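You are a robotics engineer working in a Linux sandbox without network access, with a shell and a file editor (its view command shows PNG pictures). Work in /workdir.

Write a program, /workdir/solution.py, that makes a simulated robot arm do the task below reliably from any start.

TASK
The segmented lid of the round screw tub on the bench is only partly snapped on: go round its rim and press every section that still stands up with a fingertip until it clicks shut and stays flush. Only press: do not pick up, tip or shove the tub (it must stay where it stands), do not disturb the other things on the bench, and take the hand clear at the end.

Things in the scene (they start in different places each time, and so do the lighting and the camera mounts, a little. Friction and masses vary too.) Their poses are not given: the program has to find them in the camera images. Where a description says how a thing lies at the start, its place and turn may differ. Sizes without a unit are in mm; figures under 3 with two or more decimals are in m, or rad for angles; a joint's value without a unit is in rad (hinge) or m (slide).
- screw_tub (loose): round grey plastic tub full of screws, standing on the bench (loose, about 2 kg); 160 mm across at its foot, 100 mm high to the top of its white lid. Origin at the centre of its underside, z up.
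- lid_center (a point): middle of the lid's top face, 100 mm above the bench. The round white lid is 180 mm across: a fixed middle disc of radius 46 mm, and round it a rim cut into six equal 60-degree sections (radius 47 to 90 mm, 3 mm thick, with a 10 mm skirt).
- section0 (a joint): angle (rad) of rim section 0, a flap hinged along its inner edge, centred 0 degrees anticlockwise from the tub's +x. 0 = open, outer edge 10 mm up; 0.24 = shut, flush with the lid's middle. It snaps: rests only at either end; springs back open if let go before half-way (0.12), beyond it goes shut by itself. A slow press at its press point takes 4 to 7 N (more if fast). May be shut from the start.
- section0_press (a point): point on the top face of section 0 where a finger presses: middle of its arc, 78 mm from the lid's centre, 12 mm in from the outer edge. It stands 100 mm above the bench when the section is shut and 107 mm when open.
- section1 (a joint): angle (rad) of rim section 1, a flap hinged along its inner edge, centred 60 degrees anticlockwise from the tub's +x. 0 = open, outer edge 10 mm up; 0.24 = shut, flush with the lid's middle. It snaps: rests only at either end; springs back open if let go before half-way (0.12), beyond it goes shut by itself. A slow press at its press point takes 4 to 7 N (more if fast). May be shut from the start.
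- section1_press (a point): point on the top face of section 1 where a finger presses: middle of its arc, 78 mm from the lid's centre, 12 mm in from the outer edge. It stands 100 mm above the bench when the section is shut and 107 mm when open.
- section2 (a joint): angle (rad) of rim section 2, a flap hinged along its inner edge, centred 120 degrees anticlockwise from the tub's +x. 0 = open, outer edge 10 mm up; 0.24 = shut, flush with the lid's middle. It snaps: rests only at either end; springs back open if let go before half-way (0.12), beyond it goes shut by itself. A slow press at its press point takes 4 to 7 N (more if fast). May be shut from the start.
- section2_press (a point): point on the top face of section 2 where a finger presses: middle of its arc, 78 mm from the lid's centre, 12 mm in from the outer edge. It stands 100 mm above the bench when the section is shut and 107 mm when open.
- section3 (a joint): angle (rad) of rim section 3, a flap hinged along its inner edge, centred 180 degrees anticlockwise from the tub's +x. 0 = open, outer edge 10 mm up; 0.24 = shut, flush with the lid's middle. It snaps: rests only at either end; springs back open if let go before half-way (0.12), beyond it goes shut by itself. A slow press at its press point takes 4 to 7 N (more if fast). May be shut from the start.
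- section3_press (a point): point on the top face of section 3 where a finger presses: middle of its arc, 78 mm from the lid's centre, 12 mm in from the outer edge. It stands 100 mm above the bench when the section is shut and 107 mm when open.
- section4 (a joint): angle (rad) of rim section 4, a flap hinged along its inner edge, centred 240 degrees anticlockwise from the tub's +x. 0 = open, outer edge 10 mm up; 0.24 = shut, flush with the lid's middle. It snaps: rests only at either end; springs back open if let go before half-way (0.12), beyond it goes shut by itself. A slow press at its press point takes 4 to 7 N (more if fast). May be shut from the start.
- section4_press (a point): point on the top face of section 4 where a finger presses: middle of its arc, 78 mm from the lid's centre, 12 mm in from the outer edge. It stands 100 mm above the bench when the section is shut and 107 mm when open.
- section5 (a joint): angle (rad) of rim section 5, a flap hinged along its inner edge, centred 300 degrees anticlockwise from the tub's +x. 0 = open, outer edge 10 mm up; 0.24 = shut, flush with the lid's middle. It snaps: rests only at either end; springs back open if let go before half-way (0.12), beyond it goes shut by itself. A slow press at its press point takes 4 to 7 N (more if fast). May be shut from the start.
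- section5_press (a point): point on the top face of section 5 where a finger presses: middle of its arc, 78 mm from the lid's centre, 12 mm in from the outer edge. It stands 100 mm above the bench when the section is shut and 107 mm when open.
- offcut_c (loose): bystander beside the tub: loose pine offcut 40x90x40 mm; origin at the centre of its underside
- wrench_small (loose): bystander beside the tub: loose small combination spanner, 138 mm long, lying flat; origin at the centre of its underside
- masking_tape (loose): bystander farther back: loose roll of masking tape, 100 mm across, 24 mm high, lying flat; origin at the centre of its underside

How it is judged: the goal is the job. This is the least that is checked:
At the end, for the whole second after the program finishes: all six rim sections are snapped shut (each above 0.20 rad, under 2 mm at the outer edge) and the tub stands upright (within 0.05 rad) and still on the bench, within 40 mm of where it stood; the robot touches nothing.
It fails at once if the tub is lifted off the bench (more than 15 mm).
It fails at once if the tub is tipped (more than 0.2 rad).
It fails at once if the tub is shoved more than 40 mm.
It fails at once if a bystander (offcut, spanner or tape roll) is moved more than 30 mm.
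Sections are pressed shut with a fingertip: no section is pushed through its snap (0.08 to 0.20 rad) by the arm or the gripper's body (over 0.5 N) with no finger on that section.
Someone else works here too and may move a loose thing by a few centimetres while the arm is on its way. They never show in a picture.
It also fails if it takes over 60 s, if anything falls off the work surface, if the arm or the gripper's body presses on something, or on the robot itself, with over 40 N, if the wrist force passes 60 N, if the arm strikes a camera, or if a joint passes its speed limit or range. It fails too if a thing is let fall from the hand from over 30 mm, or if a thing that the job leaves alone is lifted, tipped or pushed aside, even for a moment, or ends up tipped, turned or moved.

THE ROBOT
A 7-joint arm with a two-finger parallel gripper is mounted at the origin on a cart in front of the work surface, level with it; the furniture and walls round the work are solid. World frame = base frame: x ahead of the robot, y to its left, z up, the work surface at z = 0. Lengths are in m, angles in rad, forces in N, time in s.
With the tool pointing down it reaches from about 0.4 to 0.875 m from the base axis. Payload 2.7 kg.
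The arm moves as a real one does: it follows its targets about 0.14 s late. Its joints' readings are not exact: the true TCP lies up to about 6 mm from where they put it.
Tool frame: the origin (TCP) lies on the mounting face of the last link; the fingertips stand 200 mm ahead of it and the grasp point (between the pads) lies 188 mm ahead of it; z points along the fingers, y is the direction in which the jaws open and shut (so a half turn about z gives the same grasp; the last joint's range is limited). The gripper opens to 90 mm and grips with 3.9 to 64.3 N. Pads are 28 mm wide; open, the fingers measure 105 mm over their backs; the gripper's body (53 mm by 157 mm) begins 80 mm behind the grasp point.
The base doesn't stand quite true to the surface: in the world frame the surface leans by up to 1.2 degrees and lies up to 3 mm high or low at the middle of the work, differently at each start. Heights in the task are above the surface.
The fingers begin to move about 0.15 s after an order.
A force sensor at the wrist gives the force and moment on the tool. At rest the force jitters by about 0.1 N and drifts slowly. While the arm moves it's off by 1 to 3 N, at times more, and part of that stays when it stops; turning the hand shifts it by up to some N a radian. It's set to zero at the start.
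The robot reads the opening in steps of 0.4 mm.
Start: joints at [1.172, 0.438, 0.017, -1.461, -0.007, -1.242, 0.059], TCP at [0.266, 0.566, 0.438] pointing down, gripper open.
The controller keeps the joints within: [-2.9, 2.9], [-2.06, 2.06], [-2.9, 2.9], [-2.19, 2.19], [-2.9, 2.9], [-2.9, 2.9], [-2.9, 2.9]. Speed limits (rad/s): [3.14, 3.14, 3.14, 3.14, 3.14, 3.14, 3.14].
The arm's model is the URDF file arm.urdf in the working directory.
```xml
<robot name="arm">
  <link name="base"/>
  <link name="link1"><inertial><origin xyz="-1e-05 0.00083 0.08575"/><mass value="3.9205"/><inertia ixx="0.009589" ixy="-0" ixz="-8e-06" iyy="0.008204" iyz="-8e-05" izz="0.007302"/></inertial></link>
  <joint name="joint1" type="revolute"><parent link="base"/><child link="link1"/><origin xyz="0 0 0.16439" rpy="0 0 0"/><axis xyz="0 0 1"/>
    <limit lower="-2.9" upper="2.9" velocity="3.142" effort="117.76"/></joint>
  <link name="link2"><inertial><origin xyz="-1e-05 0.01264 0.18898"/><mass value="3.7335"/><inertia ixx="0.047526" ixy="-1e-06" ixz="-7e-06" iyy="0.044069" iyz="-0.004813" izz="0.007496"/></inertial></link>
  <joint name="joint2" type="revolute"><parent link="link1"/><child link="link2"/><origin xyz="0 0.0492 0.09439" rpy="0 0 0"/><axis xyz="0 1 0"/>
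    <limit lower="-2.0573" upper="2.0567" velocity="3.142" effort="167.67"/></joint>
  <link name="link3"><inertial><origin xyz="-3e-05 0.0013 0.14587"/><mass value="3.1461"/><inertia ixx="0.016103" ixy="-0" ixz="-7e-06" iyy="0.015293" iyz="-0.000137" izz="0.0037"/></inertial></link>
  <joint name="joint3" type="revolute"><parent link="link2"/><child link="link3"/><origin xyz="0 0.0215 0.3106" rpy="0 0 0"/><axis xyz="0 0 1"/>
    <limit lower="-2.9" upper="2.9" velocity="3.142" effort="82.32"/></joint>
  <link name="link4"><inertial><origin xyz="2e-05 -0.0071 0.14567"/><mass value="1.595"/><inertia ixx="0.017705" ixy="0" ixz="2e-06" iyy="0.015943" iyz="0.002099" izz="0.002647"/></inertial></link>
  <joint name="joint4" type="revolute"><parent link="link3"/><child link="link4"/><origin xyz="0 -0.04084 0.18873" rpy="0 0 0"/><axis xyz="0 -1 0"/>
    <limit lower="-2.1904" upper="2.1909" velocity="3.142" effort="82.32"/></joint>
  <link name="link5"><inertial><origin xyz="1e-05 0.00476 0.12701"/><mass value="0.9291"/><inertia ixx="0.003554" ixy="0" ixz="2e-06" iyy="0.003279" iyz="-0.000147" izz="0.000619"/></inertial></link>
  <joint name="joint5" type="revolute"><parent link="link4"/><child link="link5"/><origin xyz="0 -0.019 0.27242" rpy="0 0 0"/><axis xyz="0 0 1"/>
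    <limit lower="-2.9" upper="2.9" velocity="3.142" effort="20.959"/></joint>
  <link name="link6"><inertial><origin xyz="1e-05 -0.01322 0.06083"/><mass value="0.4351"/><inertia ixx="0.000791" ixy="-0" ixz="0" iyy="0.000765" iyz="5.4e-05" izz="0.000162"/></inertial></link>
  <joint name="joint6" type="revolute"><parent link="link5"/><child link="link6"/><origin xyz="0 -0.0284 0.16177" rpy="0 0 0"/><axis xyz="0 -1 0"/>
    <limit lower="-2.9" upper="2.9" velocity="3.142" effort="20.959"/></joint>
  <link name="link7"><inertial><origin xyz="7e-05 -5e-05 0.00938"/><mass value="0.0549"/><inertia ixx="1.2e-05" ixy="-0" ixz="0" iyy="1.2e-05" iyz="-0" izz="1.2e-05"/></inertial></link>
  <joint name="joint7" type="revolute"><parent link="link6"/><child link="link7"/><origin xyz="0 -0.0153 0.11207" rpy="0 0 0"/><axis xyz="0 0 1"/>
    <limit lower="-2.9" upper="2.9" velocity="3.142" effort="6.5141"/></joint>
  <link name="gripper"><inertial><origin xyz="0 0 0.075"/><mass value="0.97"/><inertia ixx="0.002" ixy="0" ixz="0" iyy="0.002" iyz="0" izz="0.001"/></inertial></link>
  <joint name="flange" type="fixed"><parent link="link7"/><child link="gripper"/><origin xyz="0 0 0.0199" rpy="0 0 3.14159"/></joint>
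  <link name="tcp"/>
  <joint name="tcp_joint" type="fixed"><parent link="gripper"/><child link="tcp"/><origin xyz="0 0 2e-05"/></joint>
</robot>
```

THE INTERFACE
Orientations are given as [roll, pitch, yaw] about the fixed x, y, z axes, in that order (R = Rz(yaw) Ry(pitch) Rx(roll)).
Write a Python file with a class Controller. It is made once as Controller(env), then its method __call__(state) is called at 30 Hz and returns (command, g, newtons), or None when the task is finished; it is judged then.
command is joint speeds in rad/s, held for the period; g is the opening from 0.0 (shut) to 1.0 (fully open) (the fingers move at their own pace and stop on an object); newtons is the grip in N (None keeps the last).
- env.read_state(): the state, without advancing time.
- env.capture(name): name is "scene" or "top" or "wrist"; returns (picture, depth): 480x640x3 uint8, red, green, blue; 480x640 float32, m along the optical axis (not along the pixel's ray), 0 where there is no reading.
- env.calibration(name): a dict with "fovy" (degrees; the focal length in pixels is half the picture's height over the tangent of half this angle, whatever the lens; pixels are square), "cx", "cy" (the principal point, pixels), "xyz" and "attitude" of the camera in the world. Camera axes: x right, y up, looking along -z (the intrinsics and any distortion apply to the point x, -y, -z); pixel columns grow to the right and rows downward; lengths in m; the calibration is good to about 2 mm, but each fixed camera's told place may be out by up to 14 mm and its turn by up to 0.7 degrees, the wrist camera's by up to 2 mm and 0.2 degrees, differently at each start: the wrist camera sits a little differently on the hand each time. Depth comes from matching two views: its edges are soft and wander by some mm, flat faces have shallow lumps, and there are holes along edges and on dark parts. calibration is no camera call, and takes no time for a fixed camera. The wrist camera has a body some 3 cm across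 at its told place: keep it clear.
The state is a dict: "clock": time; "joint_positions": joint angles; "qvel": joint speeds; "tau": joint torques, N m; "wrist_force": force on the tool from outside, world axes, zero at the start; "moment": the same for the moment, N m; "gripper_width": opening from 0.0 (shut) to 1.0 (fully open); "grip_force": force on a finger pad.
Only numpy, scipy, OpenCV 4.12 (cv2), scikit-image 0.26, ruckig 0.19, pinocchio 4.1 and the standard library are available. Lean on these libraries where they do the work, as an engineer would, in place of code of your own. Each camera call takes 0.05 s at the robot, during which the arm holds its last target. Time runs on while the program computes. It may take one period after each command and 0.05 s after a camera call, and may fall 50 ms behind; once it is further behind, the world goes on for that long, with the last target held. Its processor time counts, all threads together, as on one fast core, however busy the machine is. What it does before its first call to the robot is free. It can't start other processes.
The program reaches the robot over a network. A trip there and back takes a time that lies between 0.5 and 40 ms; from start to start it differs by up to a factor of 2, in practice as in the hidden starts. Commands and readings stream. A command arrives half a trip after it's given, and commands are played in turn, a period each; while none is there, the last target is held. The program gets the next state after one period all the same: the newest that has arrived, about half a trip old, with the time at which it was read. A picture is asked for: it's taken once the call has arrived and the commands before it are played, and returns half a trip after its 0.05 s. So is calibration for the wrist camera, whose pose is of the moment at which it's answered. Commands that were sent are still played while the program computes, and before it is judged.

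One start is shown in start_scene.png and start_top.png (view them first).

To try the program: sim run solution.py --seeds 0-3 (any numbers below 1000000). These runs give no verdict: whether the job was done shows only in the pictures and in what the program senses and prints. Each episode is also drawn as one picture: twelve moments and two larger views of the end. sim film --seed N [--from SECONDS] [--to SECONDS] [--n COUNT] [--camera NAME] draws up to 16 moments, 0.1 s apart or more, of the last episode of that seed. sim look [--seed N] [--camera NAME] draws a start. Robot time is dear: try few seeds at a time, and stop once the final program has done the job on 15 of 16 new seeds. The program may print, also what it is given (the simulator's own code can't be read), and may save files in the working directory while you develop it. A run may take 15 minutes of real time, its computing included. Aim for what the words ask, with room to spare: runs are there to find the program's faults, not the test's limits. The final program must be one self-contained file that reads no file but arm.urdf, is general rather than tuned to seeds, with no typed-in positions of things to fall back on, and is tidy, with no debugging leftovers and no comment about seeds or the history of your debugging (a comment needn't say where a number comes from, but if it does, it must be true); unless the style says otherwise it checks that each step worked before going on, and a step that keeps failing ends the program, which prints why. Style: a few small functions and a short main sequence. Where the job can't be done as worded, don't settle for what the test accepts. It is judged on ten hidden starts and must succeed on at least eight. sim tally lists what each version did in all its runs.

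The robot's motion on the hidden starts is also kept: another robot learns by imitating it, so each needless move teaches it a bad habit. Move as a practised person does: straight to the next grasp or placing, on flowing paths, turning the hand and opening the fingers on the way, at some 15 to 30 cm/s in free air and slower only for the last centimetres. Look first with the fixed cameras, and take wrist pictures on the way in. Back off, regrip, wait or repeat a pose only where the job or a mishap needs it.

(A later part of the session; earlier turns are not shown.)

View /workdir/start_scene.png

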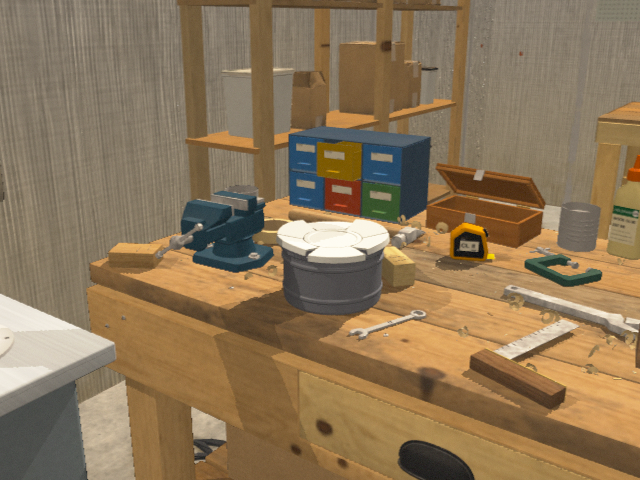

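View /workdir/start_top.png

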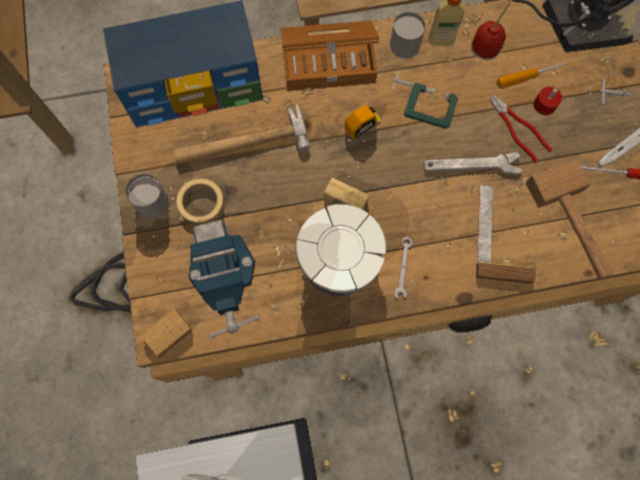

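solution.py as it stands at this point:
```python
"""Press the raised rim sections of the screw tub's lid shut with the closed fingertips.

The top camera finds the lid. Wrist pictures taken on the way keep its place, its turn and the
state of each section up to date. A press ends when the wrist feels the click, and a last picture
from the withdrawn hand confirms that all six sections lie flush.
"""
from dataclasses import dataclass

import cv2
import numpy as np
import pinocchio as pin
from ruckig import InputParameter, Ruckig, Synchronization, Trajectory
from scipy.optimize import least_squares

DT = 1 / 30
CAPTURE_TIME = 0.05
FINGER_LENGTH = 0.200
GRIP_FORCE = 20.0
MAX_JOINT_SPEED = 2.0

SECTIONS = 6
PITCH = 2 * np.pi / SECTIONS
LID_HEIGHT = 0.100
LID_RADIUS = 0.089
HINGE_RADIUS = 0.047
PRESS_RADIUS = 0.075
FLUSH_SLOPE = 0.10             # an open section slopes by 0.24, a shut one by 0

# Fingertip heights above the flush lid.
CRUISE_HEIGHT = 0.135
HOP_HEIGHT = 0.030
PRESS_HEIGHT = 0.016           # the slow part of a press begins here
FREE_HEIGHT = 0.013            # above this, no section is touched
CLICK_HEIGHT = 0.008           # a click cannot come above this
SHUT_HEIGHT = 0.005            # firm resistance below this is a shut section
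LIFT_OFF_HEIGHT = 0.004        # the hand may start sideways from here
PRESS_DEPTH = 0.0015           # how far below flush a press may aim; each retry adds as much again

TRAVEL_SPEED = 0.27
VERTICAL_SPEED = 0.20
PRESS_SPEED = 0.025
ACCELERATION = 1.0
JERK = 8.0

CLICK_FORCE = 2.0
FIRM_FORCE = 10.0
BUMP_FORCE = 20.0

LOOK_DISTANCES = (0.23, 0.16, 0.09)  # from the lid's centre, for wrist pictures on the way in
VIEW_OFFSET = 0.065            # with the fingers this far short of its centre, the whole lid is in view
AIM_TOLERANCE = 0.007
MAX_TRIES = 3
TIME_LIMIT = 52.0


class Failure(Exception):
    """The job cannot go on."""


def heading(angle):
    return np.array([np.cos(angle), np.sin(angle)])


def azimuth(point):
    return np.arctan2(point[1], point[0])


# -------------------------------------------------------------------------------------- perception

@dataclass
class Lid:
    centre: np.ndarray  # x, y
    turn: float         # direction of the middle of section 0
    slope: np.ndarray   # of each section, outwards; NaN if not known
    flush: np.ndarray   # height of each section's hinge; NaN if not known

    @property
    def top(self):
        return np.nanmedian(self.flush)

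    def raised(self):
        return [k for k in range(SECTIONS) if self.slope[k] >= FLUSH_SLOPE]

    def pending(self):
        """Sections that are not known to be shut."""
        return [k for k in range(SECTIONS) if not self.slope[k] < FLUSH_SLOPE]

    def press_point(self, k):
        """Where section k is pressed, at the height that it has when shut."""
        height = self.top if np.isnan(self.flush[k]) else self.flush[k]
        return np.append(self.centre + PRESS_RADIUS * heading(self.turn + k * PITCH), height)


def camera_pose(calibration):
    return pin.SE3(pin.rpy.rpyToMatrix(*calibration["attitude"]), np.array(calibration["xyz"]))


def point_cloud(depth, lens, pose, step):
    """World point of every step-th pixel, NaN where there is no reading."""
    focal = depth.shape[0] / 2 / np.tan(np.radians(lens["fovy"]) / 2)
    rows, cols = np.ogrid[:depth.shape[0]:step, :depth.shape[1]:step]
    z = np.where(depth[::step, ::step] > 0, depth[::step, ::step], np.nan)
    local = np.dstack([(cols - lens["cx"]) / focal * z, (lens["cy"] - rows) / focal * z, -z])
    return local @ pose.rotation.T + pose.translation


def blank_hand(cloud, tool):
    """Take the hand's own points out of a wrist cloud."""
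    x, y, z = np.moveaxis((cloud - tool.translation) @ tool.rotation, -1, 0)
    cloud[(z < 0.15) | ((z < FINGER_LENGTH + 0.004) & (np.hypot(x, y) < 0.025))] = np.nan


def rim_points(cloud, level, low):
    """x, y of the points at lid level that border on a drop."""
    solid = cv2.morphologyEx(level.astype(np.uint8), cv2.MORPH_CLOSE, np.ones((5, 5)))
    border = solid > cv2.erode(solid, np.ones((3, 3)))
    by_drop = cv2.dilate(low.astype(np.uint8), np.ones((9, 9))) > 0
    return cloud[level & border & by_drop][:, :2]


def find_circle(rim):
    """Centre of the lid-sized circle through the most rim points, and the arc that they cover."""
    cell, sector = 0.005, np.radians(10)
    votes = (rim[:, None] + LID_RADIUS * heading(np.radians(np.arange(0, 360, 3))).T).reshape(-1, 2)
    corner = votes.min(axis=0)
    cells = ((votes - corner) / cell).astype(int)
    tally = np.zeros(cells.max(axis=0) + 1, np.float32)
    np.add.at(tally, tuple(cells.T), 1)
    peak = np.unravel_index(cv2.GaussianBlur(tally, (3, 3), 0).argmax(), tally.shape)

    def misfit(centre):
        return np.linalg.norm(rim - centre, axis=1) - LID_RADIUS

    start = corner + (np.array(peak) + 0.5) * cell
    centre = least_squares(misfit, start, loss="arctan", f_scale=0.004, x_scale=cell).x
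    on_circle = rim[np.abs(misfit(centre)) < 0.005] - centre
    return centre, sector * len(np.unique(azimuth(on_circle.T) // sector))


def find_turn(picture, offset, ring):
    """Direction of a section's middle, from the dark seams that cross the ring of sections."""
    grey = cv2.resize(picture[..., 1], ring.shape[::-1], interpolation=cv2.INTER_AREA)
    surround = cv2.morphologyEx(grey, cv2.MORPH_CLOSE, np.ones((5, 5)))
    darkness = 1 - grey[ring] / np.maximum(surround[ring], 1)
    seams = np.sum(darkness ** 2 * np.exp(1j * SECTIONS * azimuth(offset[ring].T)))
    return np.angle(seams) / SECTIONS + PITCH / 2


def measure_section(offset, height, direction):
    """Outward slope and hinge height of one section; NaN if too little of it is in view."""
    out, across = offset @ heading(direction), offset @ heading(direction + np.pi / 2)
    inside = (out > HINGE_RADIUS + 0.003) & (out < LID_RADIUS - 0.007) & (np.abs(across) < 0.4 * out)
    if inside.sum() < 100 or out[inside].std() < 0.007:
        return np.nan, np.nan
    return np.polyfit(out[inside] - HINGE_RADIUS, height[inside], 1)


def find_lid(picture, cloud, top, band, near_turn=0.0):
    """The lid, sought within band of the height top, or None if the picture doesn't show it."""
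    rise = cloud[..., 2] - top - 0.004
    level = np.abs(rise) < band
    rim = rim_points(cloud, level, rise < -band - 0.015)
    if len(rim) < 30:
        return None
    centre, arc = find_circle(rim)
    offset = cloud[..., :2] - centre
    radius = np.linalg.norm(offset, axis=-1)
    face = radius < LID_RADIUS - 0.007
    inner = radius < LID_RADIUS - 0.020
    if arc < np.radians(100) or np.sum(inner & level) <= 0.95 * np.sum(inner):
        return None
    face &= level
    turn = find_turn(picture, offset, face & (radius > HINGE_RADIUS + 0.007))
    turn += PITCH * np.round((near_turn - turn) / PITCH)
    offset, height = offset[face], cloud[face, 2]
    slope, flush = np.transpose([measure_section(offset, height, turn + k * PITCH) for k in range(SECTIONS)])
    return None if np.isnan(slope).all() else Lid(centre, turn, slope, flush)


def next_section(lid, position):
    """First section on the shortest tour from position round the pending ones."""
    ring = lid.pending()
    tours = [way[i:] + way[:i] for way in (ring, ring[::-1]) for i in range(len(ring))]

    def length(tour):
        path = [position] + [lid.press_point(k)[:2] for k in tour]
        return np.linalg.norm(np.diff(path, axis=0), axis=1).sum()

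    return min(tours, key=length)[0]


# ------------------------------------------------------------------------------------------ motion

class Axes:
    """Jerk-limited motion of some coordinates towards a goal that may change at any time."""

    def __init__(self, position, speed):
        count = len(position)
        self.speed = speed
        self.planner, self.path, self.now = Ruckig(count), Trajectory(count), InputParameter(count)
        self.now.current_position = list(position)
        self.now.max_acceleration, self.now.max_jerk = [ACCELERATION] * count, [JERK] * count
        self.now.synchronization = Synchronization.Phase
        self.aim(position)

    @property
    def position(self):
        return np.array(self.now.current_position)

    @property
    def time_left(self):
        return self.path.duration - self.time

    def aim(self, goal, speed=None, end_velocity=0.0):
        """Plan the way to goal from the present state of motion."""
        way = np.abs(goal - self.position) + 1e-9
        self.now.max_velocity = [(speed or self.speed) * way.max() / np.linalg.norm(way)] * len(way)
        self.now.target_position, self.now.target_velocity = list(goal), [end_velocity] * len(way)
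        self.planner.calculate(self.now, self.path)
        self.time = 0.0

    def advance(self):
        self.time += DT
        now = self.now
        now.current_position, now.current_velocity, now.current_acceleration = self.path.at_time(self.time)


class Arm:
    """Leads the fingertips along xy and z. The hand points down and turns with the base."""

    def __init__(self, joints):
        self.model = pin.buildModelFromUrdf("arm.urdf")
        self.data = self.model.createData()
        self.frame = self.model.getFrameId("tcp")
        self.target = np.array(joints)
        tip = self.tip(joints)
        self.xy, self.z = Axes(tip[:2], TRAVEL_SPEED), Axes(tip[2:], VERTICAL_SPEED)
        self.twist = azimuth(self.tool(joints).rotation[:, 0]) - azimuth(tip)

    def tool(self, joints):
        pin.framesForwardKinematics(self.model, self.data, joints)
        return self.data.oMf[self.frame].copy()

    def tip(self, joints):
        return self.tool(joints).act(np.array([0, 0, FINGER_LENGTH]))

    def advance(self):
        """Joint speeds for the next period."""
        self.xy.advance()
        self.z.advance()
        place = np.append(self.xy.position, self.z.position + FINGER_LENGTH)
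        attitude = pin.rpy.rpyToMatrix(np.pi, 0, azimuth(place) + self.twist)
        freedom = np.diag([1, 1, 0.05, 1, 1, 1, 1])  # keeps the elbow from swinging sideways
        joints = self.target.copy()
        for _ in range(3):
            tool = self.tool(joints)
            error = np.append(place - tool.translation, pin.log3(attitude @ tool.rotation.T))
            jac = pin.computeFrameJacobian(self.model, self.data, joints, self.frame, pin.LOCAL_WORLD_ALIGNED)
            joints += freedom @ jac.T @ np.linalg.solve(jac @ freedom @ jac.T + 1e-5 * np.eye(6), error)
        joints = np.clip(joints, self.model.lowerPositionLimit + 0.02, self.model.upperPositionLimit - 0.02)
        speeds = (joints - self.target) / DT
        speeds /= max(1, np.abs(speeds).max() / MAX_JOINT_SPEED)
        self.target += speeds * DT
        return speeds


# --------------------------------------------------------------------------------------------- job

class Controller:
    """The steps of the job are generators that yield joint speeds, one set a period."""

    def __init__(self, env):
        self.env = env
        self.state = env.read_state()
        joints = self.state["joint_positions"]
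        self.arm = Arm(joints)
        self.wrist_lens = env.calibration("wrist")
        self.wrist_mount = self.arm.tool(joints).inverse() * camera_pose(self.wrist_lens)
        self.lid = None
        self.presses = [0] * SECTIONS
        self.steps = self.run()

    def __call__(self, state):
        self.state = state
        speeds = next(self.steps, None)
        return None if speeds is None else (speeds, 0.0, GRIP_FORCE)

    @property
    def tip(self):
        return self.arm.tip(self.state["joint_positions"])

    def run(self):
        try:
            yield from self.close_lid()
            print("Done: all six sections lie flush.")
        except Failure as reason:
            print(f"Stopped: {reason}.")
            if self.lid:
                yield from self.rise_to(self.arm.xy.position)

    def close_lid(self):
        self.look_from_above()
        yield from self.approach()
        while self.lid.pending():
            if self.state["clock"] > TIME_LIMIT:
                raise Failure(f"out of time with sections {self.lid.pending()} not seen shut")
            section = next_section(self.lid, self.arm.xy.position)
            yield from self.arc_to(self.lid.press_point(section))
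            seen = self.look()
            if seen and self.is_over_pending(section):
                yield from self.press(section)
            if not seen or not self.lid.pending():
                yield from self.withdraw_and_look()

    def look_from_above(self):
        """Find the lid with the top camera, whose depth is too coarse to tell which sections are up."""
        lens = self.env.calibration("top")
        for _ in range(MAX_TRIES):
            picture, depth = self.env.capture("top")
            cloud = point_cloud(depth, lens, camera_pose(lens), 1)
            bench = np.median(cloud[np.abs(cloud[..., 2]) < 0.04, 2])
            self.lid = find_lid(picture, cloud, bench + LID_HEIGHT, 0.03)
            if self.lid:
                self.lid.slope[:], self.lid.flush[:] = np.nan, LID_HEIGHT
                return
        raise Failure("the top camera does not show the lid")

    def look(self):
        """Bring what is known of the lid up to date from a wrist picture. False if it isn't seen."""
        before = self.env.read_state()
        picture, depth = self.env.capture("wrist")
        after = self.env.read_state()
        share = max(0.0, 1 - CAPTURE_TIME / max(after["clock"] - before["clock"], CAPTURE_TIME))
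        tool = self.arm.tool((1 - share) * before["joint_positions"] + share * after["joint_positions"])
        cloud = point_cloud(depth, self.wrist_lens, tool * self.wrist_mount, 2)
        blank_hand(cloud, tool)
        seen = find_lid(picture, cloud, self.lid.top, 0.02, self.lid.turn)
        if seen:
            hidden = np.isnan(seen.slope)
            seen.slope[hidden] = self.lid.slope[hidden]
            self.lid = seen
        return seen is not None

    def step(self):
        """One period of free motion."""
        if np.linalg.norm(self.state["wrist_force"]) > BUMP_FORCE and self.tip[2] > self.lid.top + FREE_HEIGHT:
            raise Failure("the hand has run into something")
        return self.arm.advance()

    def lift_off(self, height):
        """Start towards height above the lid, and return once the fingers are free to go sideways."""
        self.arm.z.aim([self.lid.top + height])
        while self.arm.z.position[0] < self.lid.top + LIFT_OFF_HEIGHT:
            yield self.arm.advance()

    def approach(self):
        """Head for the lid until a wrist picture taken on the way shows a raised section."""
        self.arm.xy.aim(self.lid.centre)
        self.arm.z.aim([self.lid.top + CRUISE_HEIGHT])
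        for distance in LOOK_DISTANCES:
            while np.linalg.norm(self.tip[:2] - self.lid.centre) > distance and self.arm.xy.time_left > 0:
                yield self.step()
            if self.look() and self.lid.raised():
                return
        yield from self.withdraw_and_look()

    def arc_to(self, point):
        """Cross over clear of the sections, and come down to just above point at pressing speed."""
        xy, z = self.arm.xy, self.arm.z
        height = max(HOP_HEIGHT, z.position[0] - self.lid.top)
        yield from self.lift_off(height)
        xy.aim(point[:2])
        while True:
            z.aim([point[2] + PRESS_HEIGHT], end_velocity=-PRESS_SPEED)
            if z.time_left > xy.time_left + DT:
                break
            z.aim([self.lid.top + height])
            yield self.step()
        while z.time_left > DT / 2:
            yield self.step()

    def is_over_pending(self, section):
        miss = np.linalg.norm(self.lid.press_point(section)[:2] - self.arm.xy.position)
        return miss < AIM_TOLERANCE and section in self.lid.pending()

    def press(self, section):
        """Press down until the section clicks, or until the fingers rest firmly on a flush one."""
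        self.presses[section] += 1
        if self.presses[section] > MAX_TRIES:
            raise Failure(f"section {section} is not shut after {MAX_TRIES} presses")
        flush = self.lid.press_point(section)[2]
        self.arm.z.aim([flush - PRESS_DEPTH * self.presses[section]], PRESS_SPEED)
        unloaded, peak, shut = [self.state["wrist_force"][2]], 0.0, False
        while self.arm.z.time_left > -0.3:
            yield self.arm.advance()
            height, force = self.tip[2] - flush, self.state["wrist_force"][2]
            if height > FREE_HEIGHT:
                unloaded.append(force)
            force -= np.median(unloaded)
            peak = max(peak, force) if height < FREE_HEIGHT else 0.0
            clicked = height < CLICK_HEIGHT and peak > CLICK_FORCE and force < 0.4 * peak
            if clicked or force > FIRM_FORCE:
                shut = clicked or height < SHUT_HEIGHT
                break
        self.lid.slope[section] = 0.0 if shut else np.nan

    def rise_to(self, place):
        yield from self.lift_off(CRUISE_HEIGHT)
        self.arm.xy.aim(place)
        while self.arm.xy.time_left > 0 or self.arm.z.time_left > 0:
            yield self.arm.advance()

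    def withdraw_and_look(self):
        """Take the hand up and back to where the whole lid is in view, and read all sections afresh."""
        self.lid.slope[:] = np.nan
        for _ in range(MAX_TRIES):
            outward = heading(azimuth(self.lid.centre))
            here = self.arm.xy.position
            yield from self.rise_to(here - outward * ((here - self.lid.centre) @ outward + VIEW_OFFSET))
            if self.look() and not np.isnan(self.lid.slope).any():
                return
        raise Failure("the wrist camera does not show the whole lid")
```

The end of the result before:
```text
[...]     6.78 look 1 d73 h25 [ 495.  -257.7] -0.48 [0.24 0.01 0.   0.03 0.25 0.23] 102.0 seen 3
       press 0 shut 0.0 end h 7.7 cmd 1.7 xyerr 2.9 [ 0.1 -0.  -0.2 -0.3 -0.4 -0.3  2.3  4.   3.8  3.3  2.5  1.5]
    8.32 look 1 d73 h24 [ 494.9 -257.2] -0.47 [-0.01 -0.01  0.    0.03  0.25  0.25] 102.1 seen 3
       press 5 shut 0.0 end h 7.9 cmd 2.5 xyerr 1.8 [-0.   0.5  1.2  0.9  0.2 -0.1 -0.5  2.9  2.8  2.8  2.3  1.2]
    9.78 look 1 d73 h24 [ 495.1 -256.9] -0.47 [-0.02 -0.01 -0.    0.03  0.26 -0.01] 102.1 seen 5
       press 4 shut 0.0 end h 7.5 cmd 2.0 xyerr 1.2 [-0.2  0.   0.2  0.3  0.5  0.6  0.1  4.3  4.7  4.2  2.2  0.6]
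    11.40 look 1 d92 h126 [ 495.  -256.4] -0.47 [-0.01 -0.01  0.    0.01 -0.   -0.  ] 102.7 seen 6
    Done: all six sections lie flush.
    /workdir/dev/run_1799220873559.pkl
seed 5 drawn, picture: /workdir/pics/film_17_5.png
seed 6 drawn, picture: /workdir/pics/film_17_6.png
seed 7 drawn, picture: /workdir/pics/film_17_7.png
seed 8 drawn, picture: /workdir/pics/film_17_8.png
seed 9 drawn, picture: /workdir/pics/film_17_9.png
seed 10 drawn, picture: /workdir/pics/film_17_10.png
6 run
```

```bash
cd /workdir; python - <<'E'
s=open('solution.py').read()
def rep(a,b):
    global s
    assert s.count(a)==1,a; s=s.replace(a,b)
rep('LID_RADIUS = 0.089\n','LID_RADIUS = 0.089             # an open section reaches a little less far than a shut one\n')
rep('PRESS_SPEED = 0.025\n','PRESS_SPEED = 0.025\nSETTLE_TIME = 0.3              # for the arm to catch up with its target\n')
rep('time_left > -0.3','time_left > -SETTLE_TIME')
rep('''        share = max(0.0''','''        # The picture is taken on the call's arrival, one network trip after the earlier reading.
        share = max(0.0''')
rep('''    def close_lid(self):
''','''    def close_lid(self):
        """The main sequence."""
''')
rep('''    def rise_to(self, place):
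''','''    def rise_to(self, place):
        """Go up to cruising height above place."""
''')
rep('''    def is_over_pending(self, section):
''','''    def is_over_pending(self, section):
        """Whether the section still needs a press and still lies under the fingers."""
''')
open('solution.py','w').write(s)
E
sed -n 12,55p solution.py; sed -n '/^class Controller/,$p' solution.py; sim run solution.py --seeds 100-107
```

```text
from ruckig import InputParameter, Ruckig, Synchronization, Trajectory
from scipy.optimize import least_squares

DT = 1 / 30
CAPTURE_TIME = 0.05
FINGER_LENGTH = 0.200
GRIP_FORCE = 20.0
MAX_JOINT_SPEED = 2.0

SECTIONS = 6
PITCH = 2 * np.pi / SECTIONS
LID_HEIGHT = 0.100
LID_RADIUS = 0.089             # an open section reaches a little less far than a shut one
HINGE_RADIUS = 0.047
PRESS_RADIUS = 0.075
FLUSH_SLOPE = 0.10             # an open section slopes by 0.24, a shut one by 0

# Fingertip heights above the flush lid.
CRUISE_HEIGHT = 0.135
HOP_HEIGHT = 0.030
PRESS_HEIGHT = 0.016           # the slow part of a press begins here
FREE_HEIGHT = 0.013            # above this, no section is touched
CLICK_HEIGHT = 0.008           # a click cannot come above this
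SHUT_HEIGHT = 0.005            # firm resistance below this is a shut section
LIFT_OFF_HEIGHT = 0.004        # the hand may start sideways from here
PRESS_DEPTH = 0.0015           # how far below flush a press may aim; each retry adds as much again

TRAVEL_SPEED = 0.27
VERTICAL_SPEED = 0.20
PRESS_SPEED = 0.025
SETTLE_TIME = 0.3              # for the arm to catch up with its target
ACCELERATION = 1.0
JERK = 8.0

CLICK_FORCE = 2.0
FIRM_FORCE = 10.0
BUMP_FORCE = 20.0

LOOK_DISTANCES = (0.23, 0.16, 0.09)  # from the lid's centre, for wrist pictures on the way in
VIEW_OFFSET = 0.065            # with the fingers this far short of its centre, the whole lid is in view
AIM_TOLERANCE = 0.007
MAX_TRIES = 3
TIME_LIMIT = 52.0

class Controller:
    """The steps of the job are generators that yield joint speeds, one set a period."""

    def __init__(self, env):
        self.env = env
        self.state = env.read_state()
        joints = self.state["joint_positions"]
        self.arm = Arm(joints)
        self.wrist_lens = env.calibration("wrist")
        self.wrist_mount = self.arm.tool(joints).inverse() * camera_pose(self.wrist_lens)
        self.lid = None
        self.presses = [0] * SECTIONS
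        self.steps = self.run()

    def __call__(self, state):
        self.state = state
        speeds = next(self.steps, None)
        return None if speeds is None else (speeds, 0.0, GRIP_FORCE)

    @property
    def tip(self):
        return self.arm.tip(self.state["joint_positions"])

    def run(self):
        try:
            yield from self.close_lid()
            print("Done: all six sections lie flush.")
        except Failure as reason:
            print(f"Stopped: {reason}.")
            if self.lid:
                yield from self.rise_to(self.arm.xy.position)

    def close_lid(self):
        """The main sequence."""
        self.look_from_above()
        yield from self.approach()
        while self.lid.pending():
            if self.state["clock"] > TIME_LIMIT:
                raise Failure(f"out of time with sections {self.lid.pending()} not seen shut")
            section = next_section(self.lid, self.arm.xy.position)
            yield from self.arc_to(self.lid.press_point(section))
            seen = self.look()
            if seen and self.is_over_pending(section):
                yield from self.press(section)
            if not seen or not self.lid.pending():
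                yield from self.withdraw_and_look()

    def look_from_above(self):
        """Find the lid with the top camera, whose depth is too coarse to tell which sections are up."""
        lens = self.env.calibration("top")
        for _ in range(MAX_TRIES):
            picture, depth = self.env.capture("top")
            cloud = point_cloud(depth, lens, camera_pose(lens), 1)
            bench = np.median(cloud[np.abs(cloud[..., 2]) < 0.04, 2])
            self.lid = find_lid(picture, cloud, bench + LID_HEIGHT, 0.03)
            if self.lid:
                self.lid.slope[:], self.lid.flush[:] = np.nan, LID_HEIGHT
                return
        raise Failure("the top camera does not show the lid")

    def look(self):
        """Bring what is known of the lid up to date from a wrist picture. False if it isn't seen."""
        before = self.env.read_state()
        picture, depth = self.env.capture("wrist")
        after = self.env.read_state()
        # The picture is taken on the call's arrival, one network trip after the earlier reading.
        share = max(0.0, 1 - CAPTURE_TIME / max(after["clock"] - before["clock"], CAPTURE_TIME))
        tool = self.arm.tool((1 - share) * before["joint_positions"] + share * after["joint_positions"])
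        cloud = point_cloud(depth, self.wrist_lens, tool * self.wrist_mount, 2)
        blank_hand(cloud, tool)
        seen = find_lid(picture, cloud, self.lid.top, 0.02, self.lid.turn)
        if seen:
            hidden = np.isnan(seen.slope)
            seen.slope[hidden] = self.lid.slope[hidden]
            self.lid = seen
        return seen is not None

    def step(self):
        """One period of free motion."""
        if np.linalg.norm(self.state["wrist_force"]) > BUMP_FORCE and self.tip[2] > self.lid.top + FREE_HEIGHT:
            raise Failure("the hand has run into something")
        return self.arm.advance()

    def lift_off(self, height):
        """Start towards height above the lid, and return once the fingers are free to go sideways."""
        self.arm.z.aim([self.lid.top + height])
        while self.arm.z.position[0] < self.lid.top + LIFT_OFF_HEIGHT:
            yield self.arm.advance()

    def approach(self):
        """Head for the lid until a wrist picture taken on the way shows a raised section."""
        self.arm.xy.aim(self.lid.centre)
        self.arm.z.aim([self.lid.top + CRUISE_HEIGHT])
        for distance in LOOK_DISTANCES:
            while np.linalg.norm(self.tip[:2] - self.lid.centre) > distance and self.arm.xy.time_left > 0:
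                yield self.step()
            if self.look() and self.lid.raised():
                return
        yield from self.withdraw_and_look()

    def arc_to(self, point):
        """Cross over clear of the sections, and come down to just above point at pressing speed."""
        xy, z = self.arm.xy, self.arm.z
        height = max(HOP_HEIGHT, z.position[0] - self.lid.top)
        yield from self.lift_off(height)
        xy.aim(point[:2])
        while True:
            z.aim([point[2] + PRESS_HEIGHT], end_velocity=-PRESS_SPEED)
            if z.time_left > xy.time_left + DT:
                break
            z.aim([self.lid.top + height])
            yield self.step()
        while z.time_left > DT / 2:
            yield self.step()

    def is_over_pending(self, section):
        """Whether the section still needs a press and still lies under the fingers."""
        miss = np.linalg.norm(self.lid.press_point(section)[:2] - self.arm.xy.position)
        return miss < AIM_TOLERANCE and section in self.lid.pending()

    def press(self, section):
        """Press down until the section clicks, or until the fingers rest firmly on a flush one."""
        self.presses[section] += 1
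        if self.presses[section] > MAX_TRIES:
            raise Failure(f"section {section} is not shut after {MAX_TRIES} presses")
        flush = self.lid.press_point(section)[2]
        self.arm.z.aim([flush - PRESS_DEPTH * self.presses[section]], PRESS_SPEED)
        unloaded, peak, shut = [self.state["wrist_force"][2]], 0.0, False
        while self.arm.z.time_left > -SETTLE_TIME:
            yield self.arm.advance()
            height, force = self.tip[2] - flush, self.state["wrist_force"][2]
            if height > FREE_HEIGHT:
                unloaded.append(force)
            force -= np.median(unloaded)
            peak = max(peak, force) if height < FREE_HEIGHT else 0.0
            clicked = height < CLICK_HEIGHT and peak > CLICK_FORCE and force < 0.4 * peak
            if clicked or force > FIRM_FORCE:
                shut = clicked or height < SHUT_HEIGHT
                break
        self.lid.slope[section] = 0.0 if shut else np.nan

    def rise_to(self, place):
        """Go up to cruising height above place."""
        yield from self.lift_off(CRUISE_HEIGHT)
        self.arm.xy.aim(place)
        while self.arm.xy.time_left > 0 or self.arm.z.time_left > 0:
            yield self.arm.advance()

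    def withdraw_and_look(self):
        """Take the hand up and back to where the whole lid is in view, and read all sections afresh."""
        self.lid.slope[:] = np.nan
        for _ in range(MAX_TRIES):
            outward = heading(azimuth(self.lid.centre))
            here = self.arm.xy.position
            yield from self.rise_to(here - outward * ((here - self.lid.centre) @ outward + VIEW_OFFSET))
            if self.look() and not np.isnan(self.lid.slope).any():
                return
        raise Failure("the wrist camera does not show the whole lid")
seed 100: ran (11.77 s)
  peaks (forces smoothed over 0.04 s; joint_speed as a share of its limit): {'wrist_N': 8.1, 'joint_speed': 0.19}
  printed:
    Done: all six sections lie flush.
seed 101: ran (14.92 s)
  peaks (forces smoothed over 0.04 s; joint_speed as a share of its limit): {'wrist_N': 7.42, 'joint_speed': 0.2}
  printed:
    Done: all six sections lie flush.
seed 102: ran (13.17 s)
  peaks (forces smoothed over 0.04 s; joint_speed as a share of its limit): {'wrist_N': 17.18, 'joint_speed': 0.21}
  printed:
    Done: all six sections lie flush.
seed 103: ran (14.79 s)
  peaks (forces smoothed over 0.04 s; joint_speed as a share of its limit): {'wrist_N': 12.88, 'joint_speed': 0.2}
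  printed:
    Done: all six sections lie flush.
seed 104: ran (15.02 s)
  peaks (forces smoothed over 0.04 s; joint_speed as a share of its limit): {'wrist_N': 8.16, 'joint_speed': 0.21}
  printed:
    Done: all six sections lie flush.
seed 105: ran (13.72 s)
  peaks (forces smoothed over 0.04 s; joint_speed as a share of its limit): {'wrist_N': 4.89, 'joint_speed': 0.22}
  printed:
    Done: all six sections lie flush.
seed 106: ran (13.48 s)
  peaks (forces smoothed over 0.04 s; joint_speed as a share of its limit): {'wrist_N': 4.61, 'joint_speed': 0.21}
  printed:
    Done: all six sections lie flush.
seed 107: ran (14.42 s)
  peaks (forces smoothed over 0.04 s; joint_speed as a share of its limit): {'wrist_N': 16.33, 'joint_speed': 0.2}
  printed:
    Done: all six sections lie flush.
seed 100 drawn, picture: /workdir/pics/film_25_100.png
seed 101 drawn, picture: /workdir/pics/film_25_101.png
seed 102 drawn, picture: /workdir/pics/film_25_102.png
seed 103 drawn, picture: /workdir/pics/film_25_103.png
seed 104 drawn, picture: /workdir/pics/film_25_104.png
seed 105 drawn, picture: /workdir/pics/film_25_105.png
seed 106 drawn, picture: /workdir/pics/film_25_106.png
seed 107 drawn, picture: /workdir/pics/film_25_107.png
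8 run
```

```bash
cd /workdir; sim run solution.py --seeds 108-115 | grep -v drawn; python - <<'E'
import cv2,glob,numpy as np
f=[glob.glob('pics/film_*_%d.png'%s)[0] for s in range(100,116)]
I=[cv2.imread(x) for x in f]
W=[cv2.resize(i[675:1015,:600],(480,272),interpolation=cv2.INTER_AREA) for i in I]
cv2.imwrite('dev/o.png',np.vstack([np.hstack(W[i:i+4]) for i in range(0,16,4)]))
S=[np.hstack([i[70:180,70:240],i[520:630,970:1140]]) for i in I]
cv2.imwrite('dev/w.png',cv2.resize(np.vstack([np.hstack(S[i:i+3]) if i<15 else np.hstack([S[15],S[15]*0,S[15]*0]) for i in range(0,16,3)]),None,fx=1.9,fy=1.9,interpolation=cv2.INTER_CUBIC))
E
sim tally
```

View /workdir/dev/o.png

View /workdir/dev/w.png

```text
seed 108: ran (14.84 s)
  peaks (forces smoothed over 0.04 s; joint_speed as a share of its limit): {'wrist_N': 12.05, 'joint_speed': 0.2}
  printed:
    Done: all six sections lie flush.
seed 109: ran (13.03 s)
  peaks (forces smoothed over 0.04 s; joint_speed as a share of its limit): {'wrist_N': 12.21, 'joint_speed': 0.22}
  printed:
    Done: all six sections lie flush.
seed 110: ran (13.42 s)
  peaks (forces smoothed over 0.04 s; joint_speed as a share of its limit): {'wrist_N': 9.05, 'joint_speed': 0.21}
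  printed:
    Done: all six sections lie flush.
seed 111: ran (13.66 s, 0.05 s of it while the program computed)
  peaks (forces smoothed over 0.04 s; joint_speed as a share of its limit): {'wrist_N': 9.88, 'joint_speed': 0.2}
  printed:
    Done: all six sections lie flush.
seed 112: ran (12.86 s)
  peaks (forces smoothed over 0.04 s; joint_speed as a share of its limit): {'wrist_N': 12.28, 'joint_speed': 0.22}
  printed:
    Done: all six sections lie flush.
seed 113: ran (11.87 s)
  peaks (forces smoothed over 0.04 s; joint_speed as a share of its limit): {'wrist_N': 7.59, 'joint_speed': 0.2}
  printed:
    Done: all six sections lie flush.
seed 114: ran (13.37 s)
  peaks (forces smoothed over 0.04 s; joint_speed as a share of its limit): {'wrist_N': 9.29, 'joint_speed': 0.23}
  printed:
    Done: all six sections lie flush.
seed 115: ran (11.74 s, 0.05 s of it while the program computed)
  peaks (forces smoothed over 0.04 s; joint_speed as a share of its limit): {'wrist_N': 12.38, 'joint_speed': 0.22}
  printed:
    Done: all six sections lie flush.
8 run
version 1, dev/cap.py: 4 runs, on seeds 0-3; peak wrist force 0 N, highest fall 0 mm, largest shift of a thing to be left alone 0 mm
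version 2, dev/exp.py: 2 runs, on seeds 0-1; peak wrist force 27 N, highest fall 0 mm, largest shift of a thing to be left alone 0 mm
version 3, dev/inst.py: 3 runs, on seeds 0-2; peak wrist force 12 N, highest fall 0 mm, largest shift of a thing to be left alone 0 mm
version 4, dev/fault.py: 2 runs, on seeds 3-4; peak wrist force 22 N, highest fall 0 mm, largest shift of a thing to be left alone 0 mm
version 5, dev/inst.py: 6 runs, on seeds 5-10; peak wrist force 14 N, highest fall 0 mm, largest shift of a thing to be left alone 0 mm
version 6, solution.py as it stands: 16 runs, on seeds 100-115; peak wrist force 17 N, highest fall 0 mm, largest shift of a thing to be left alone 0 mm
```

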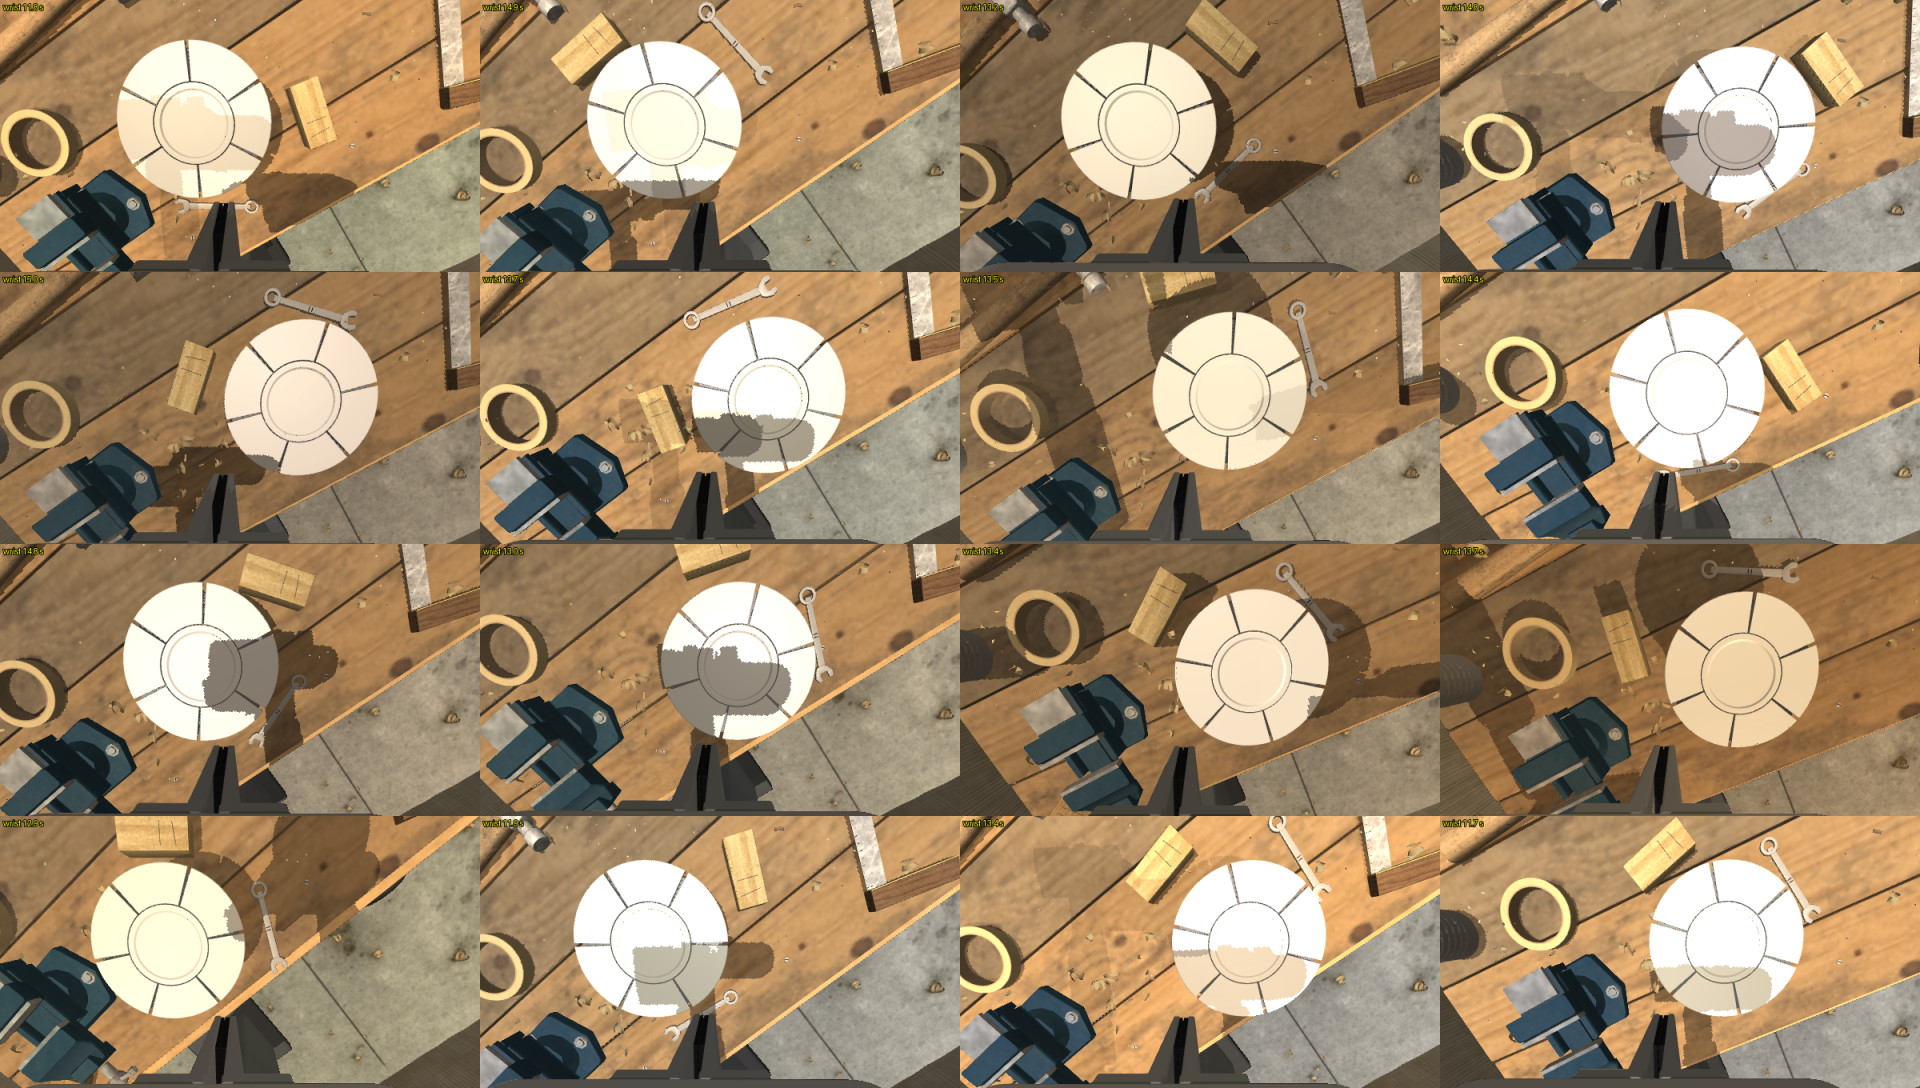

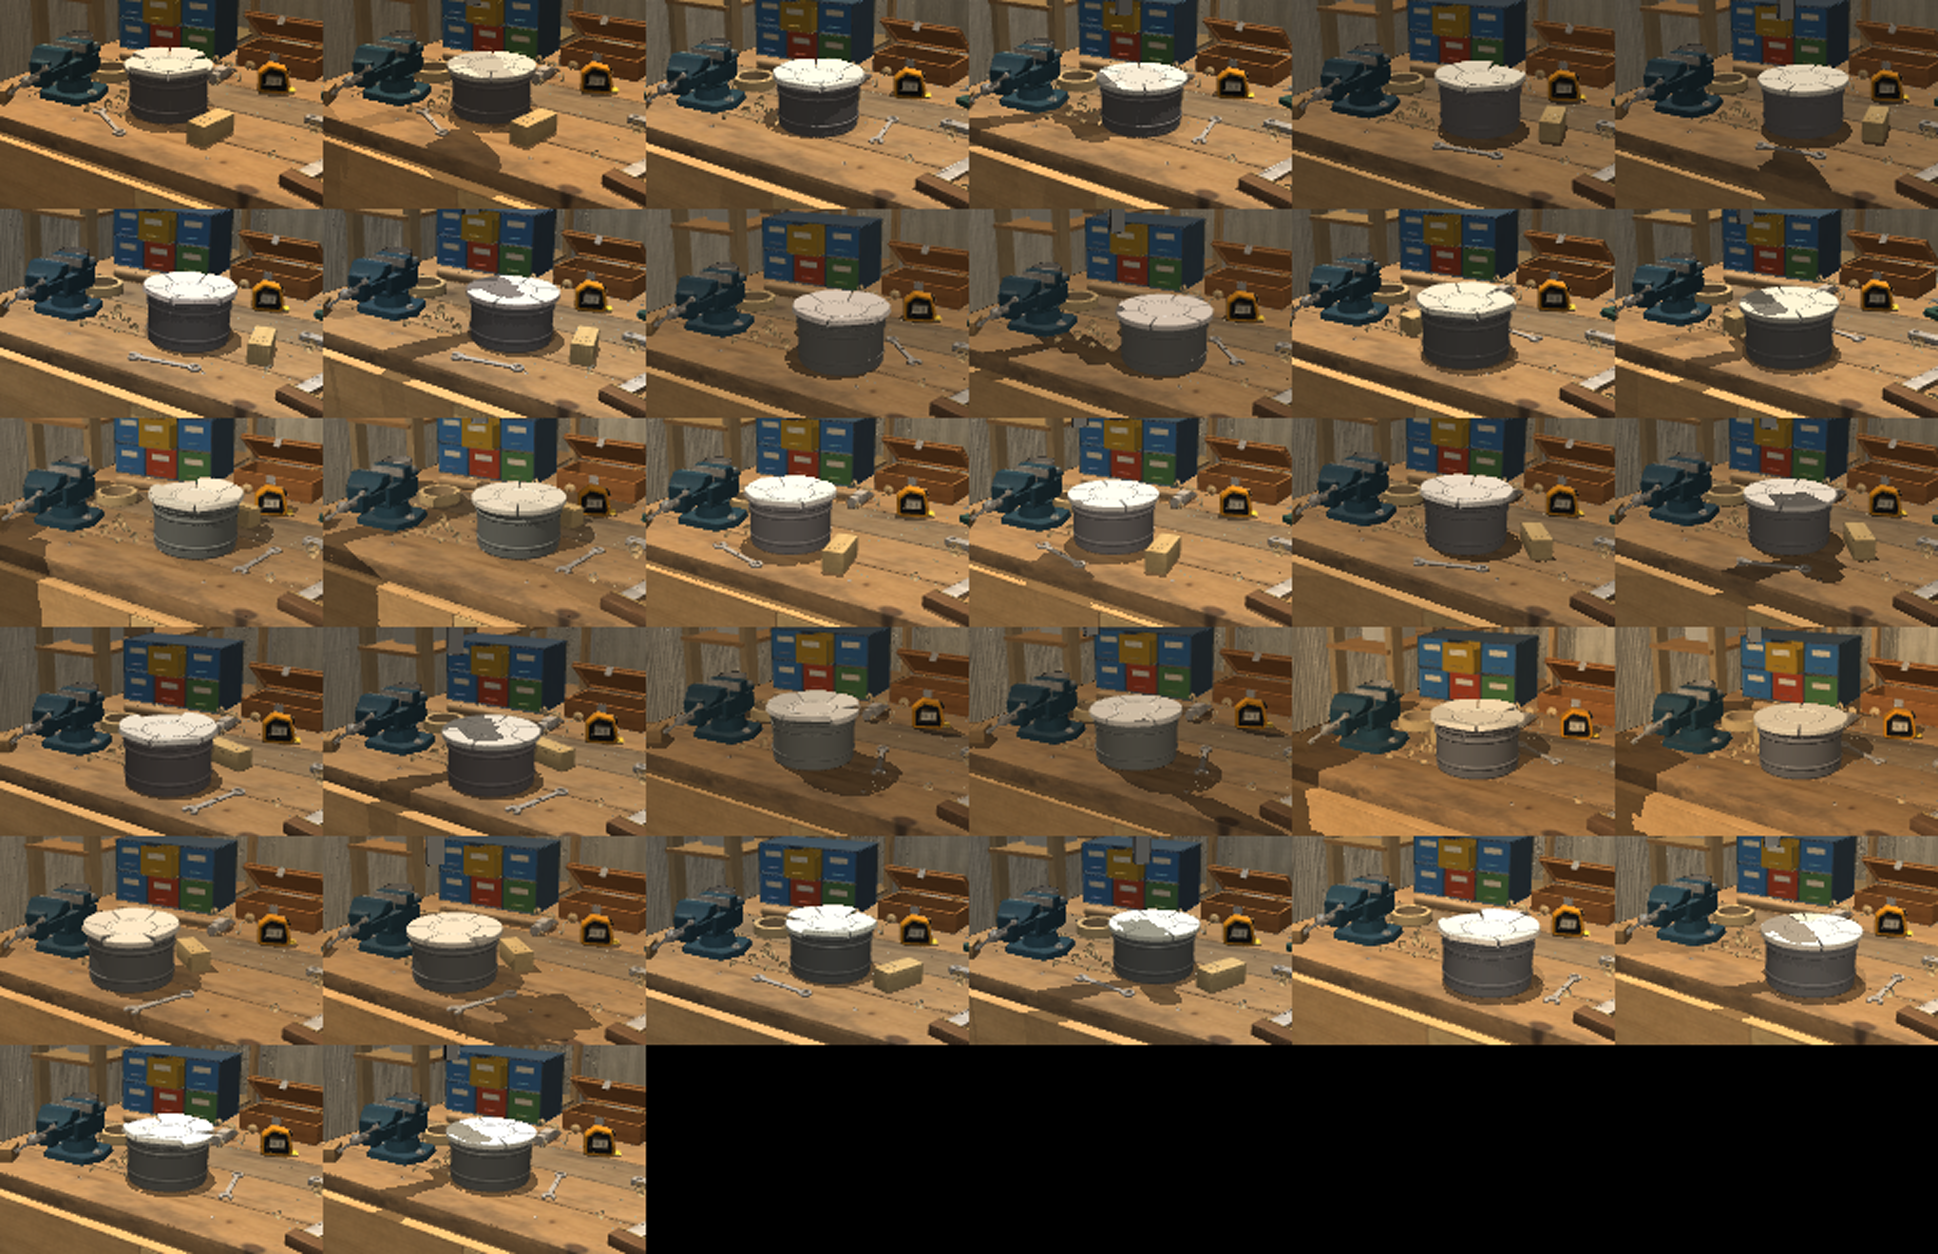

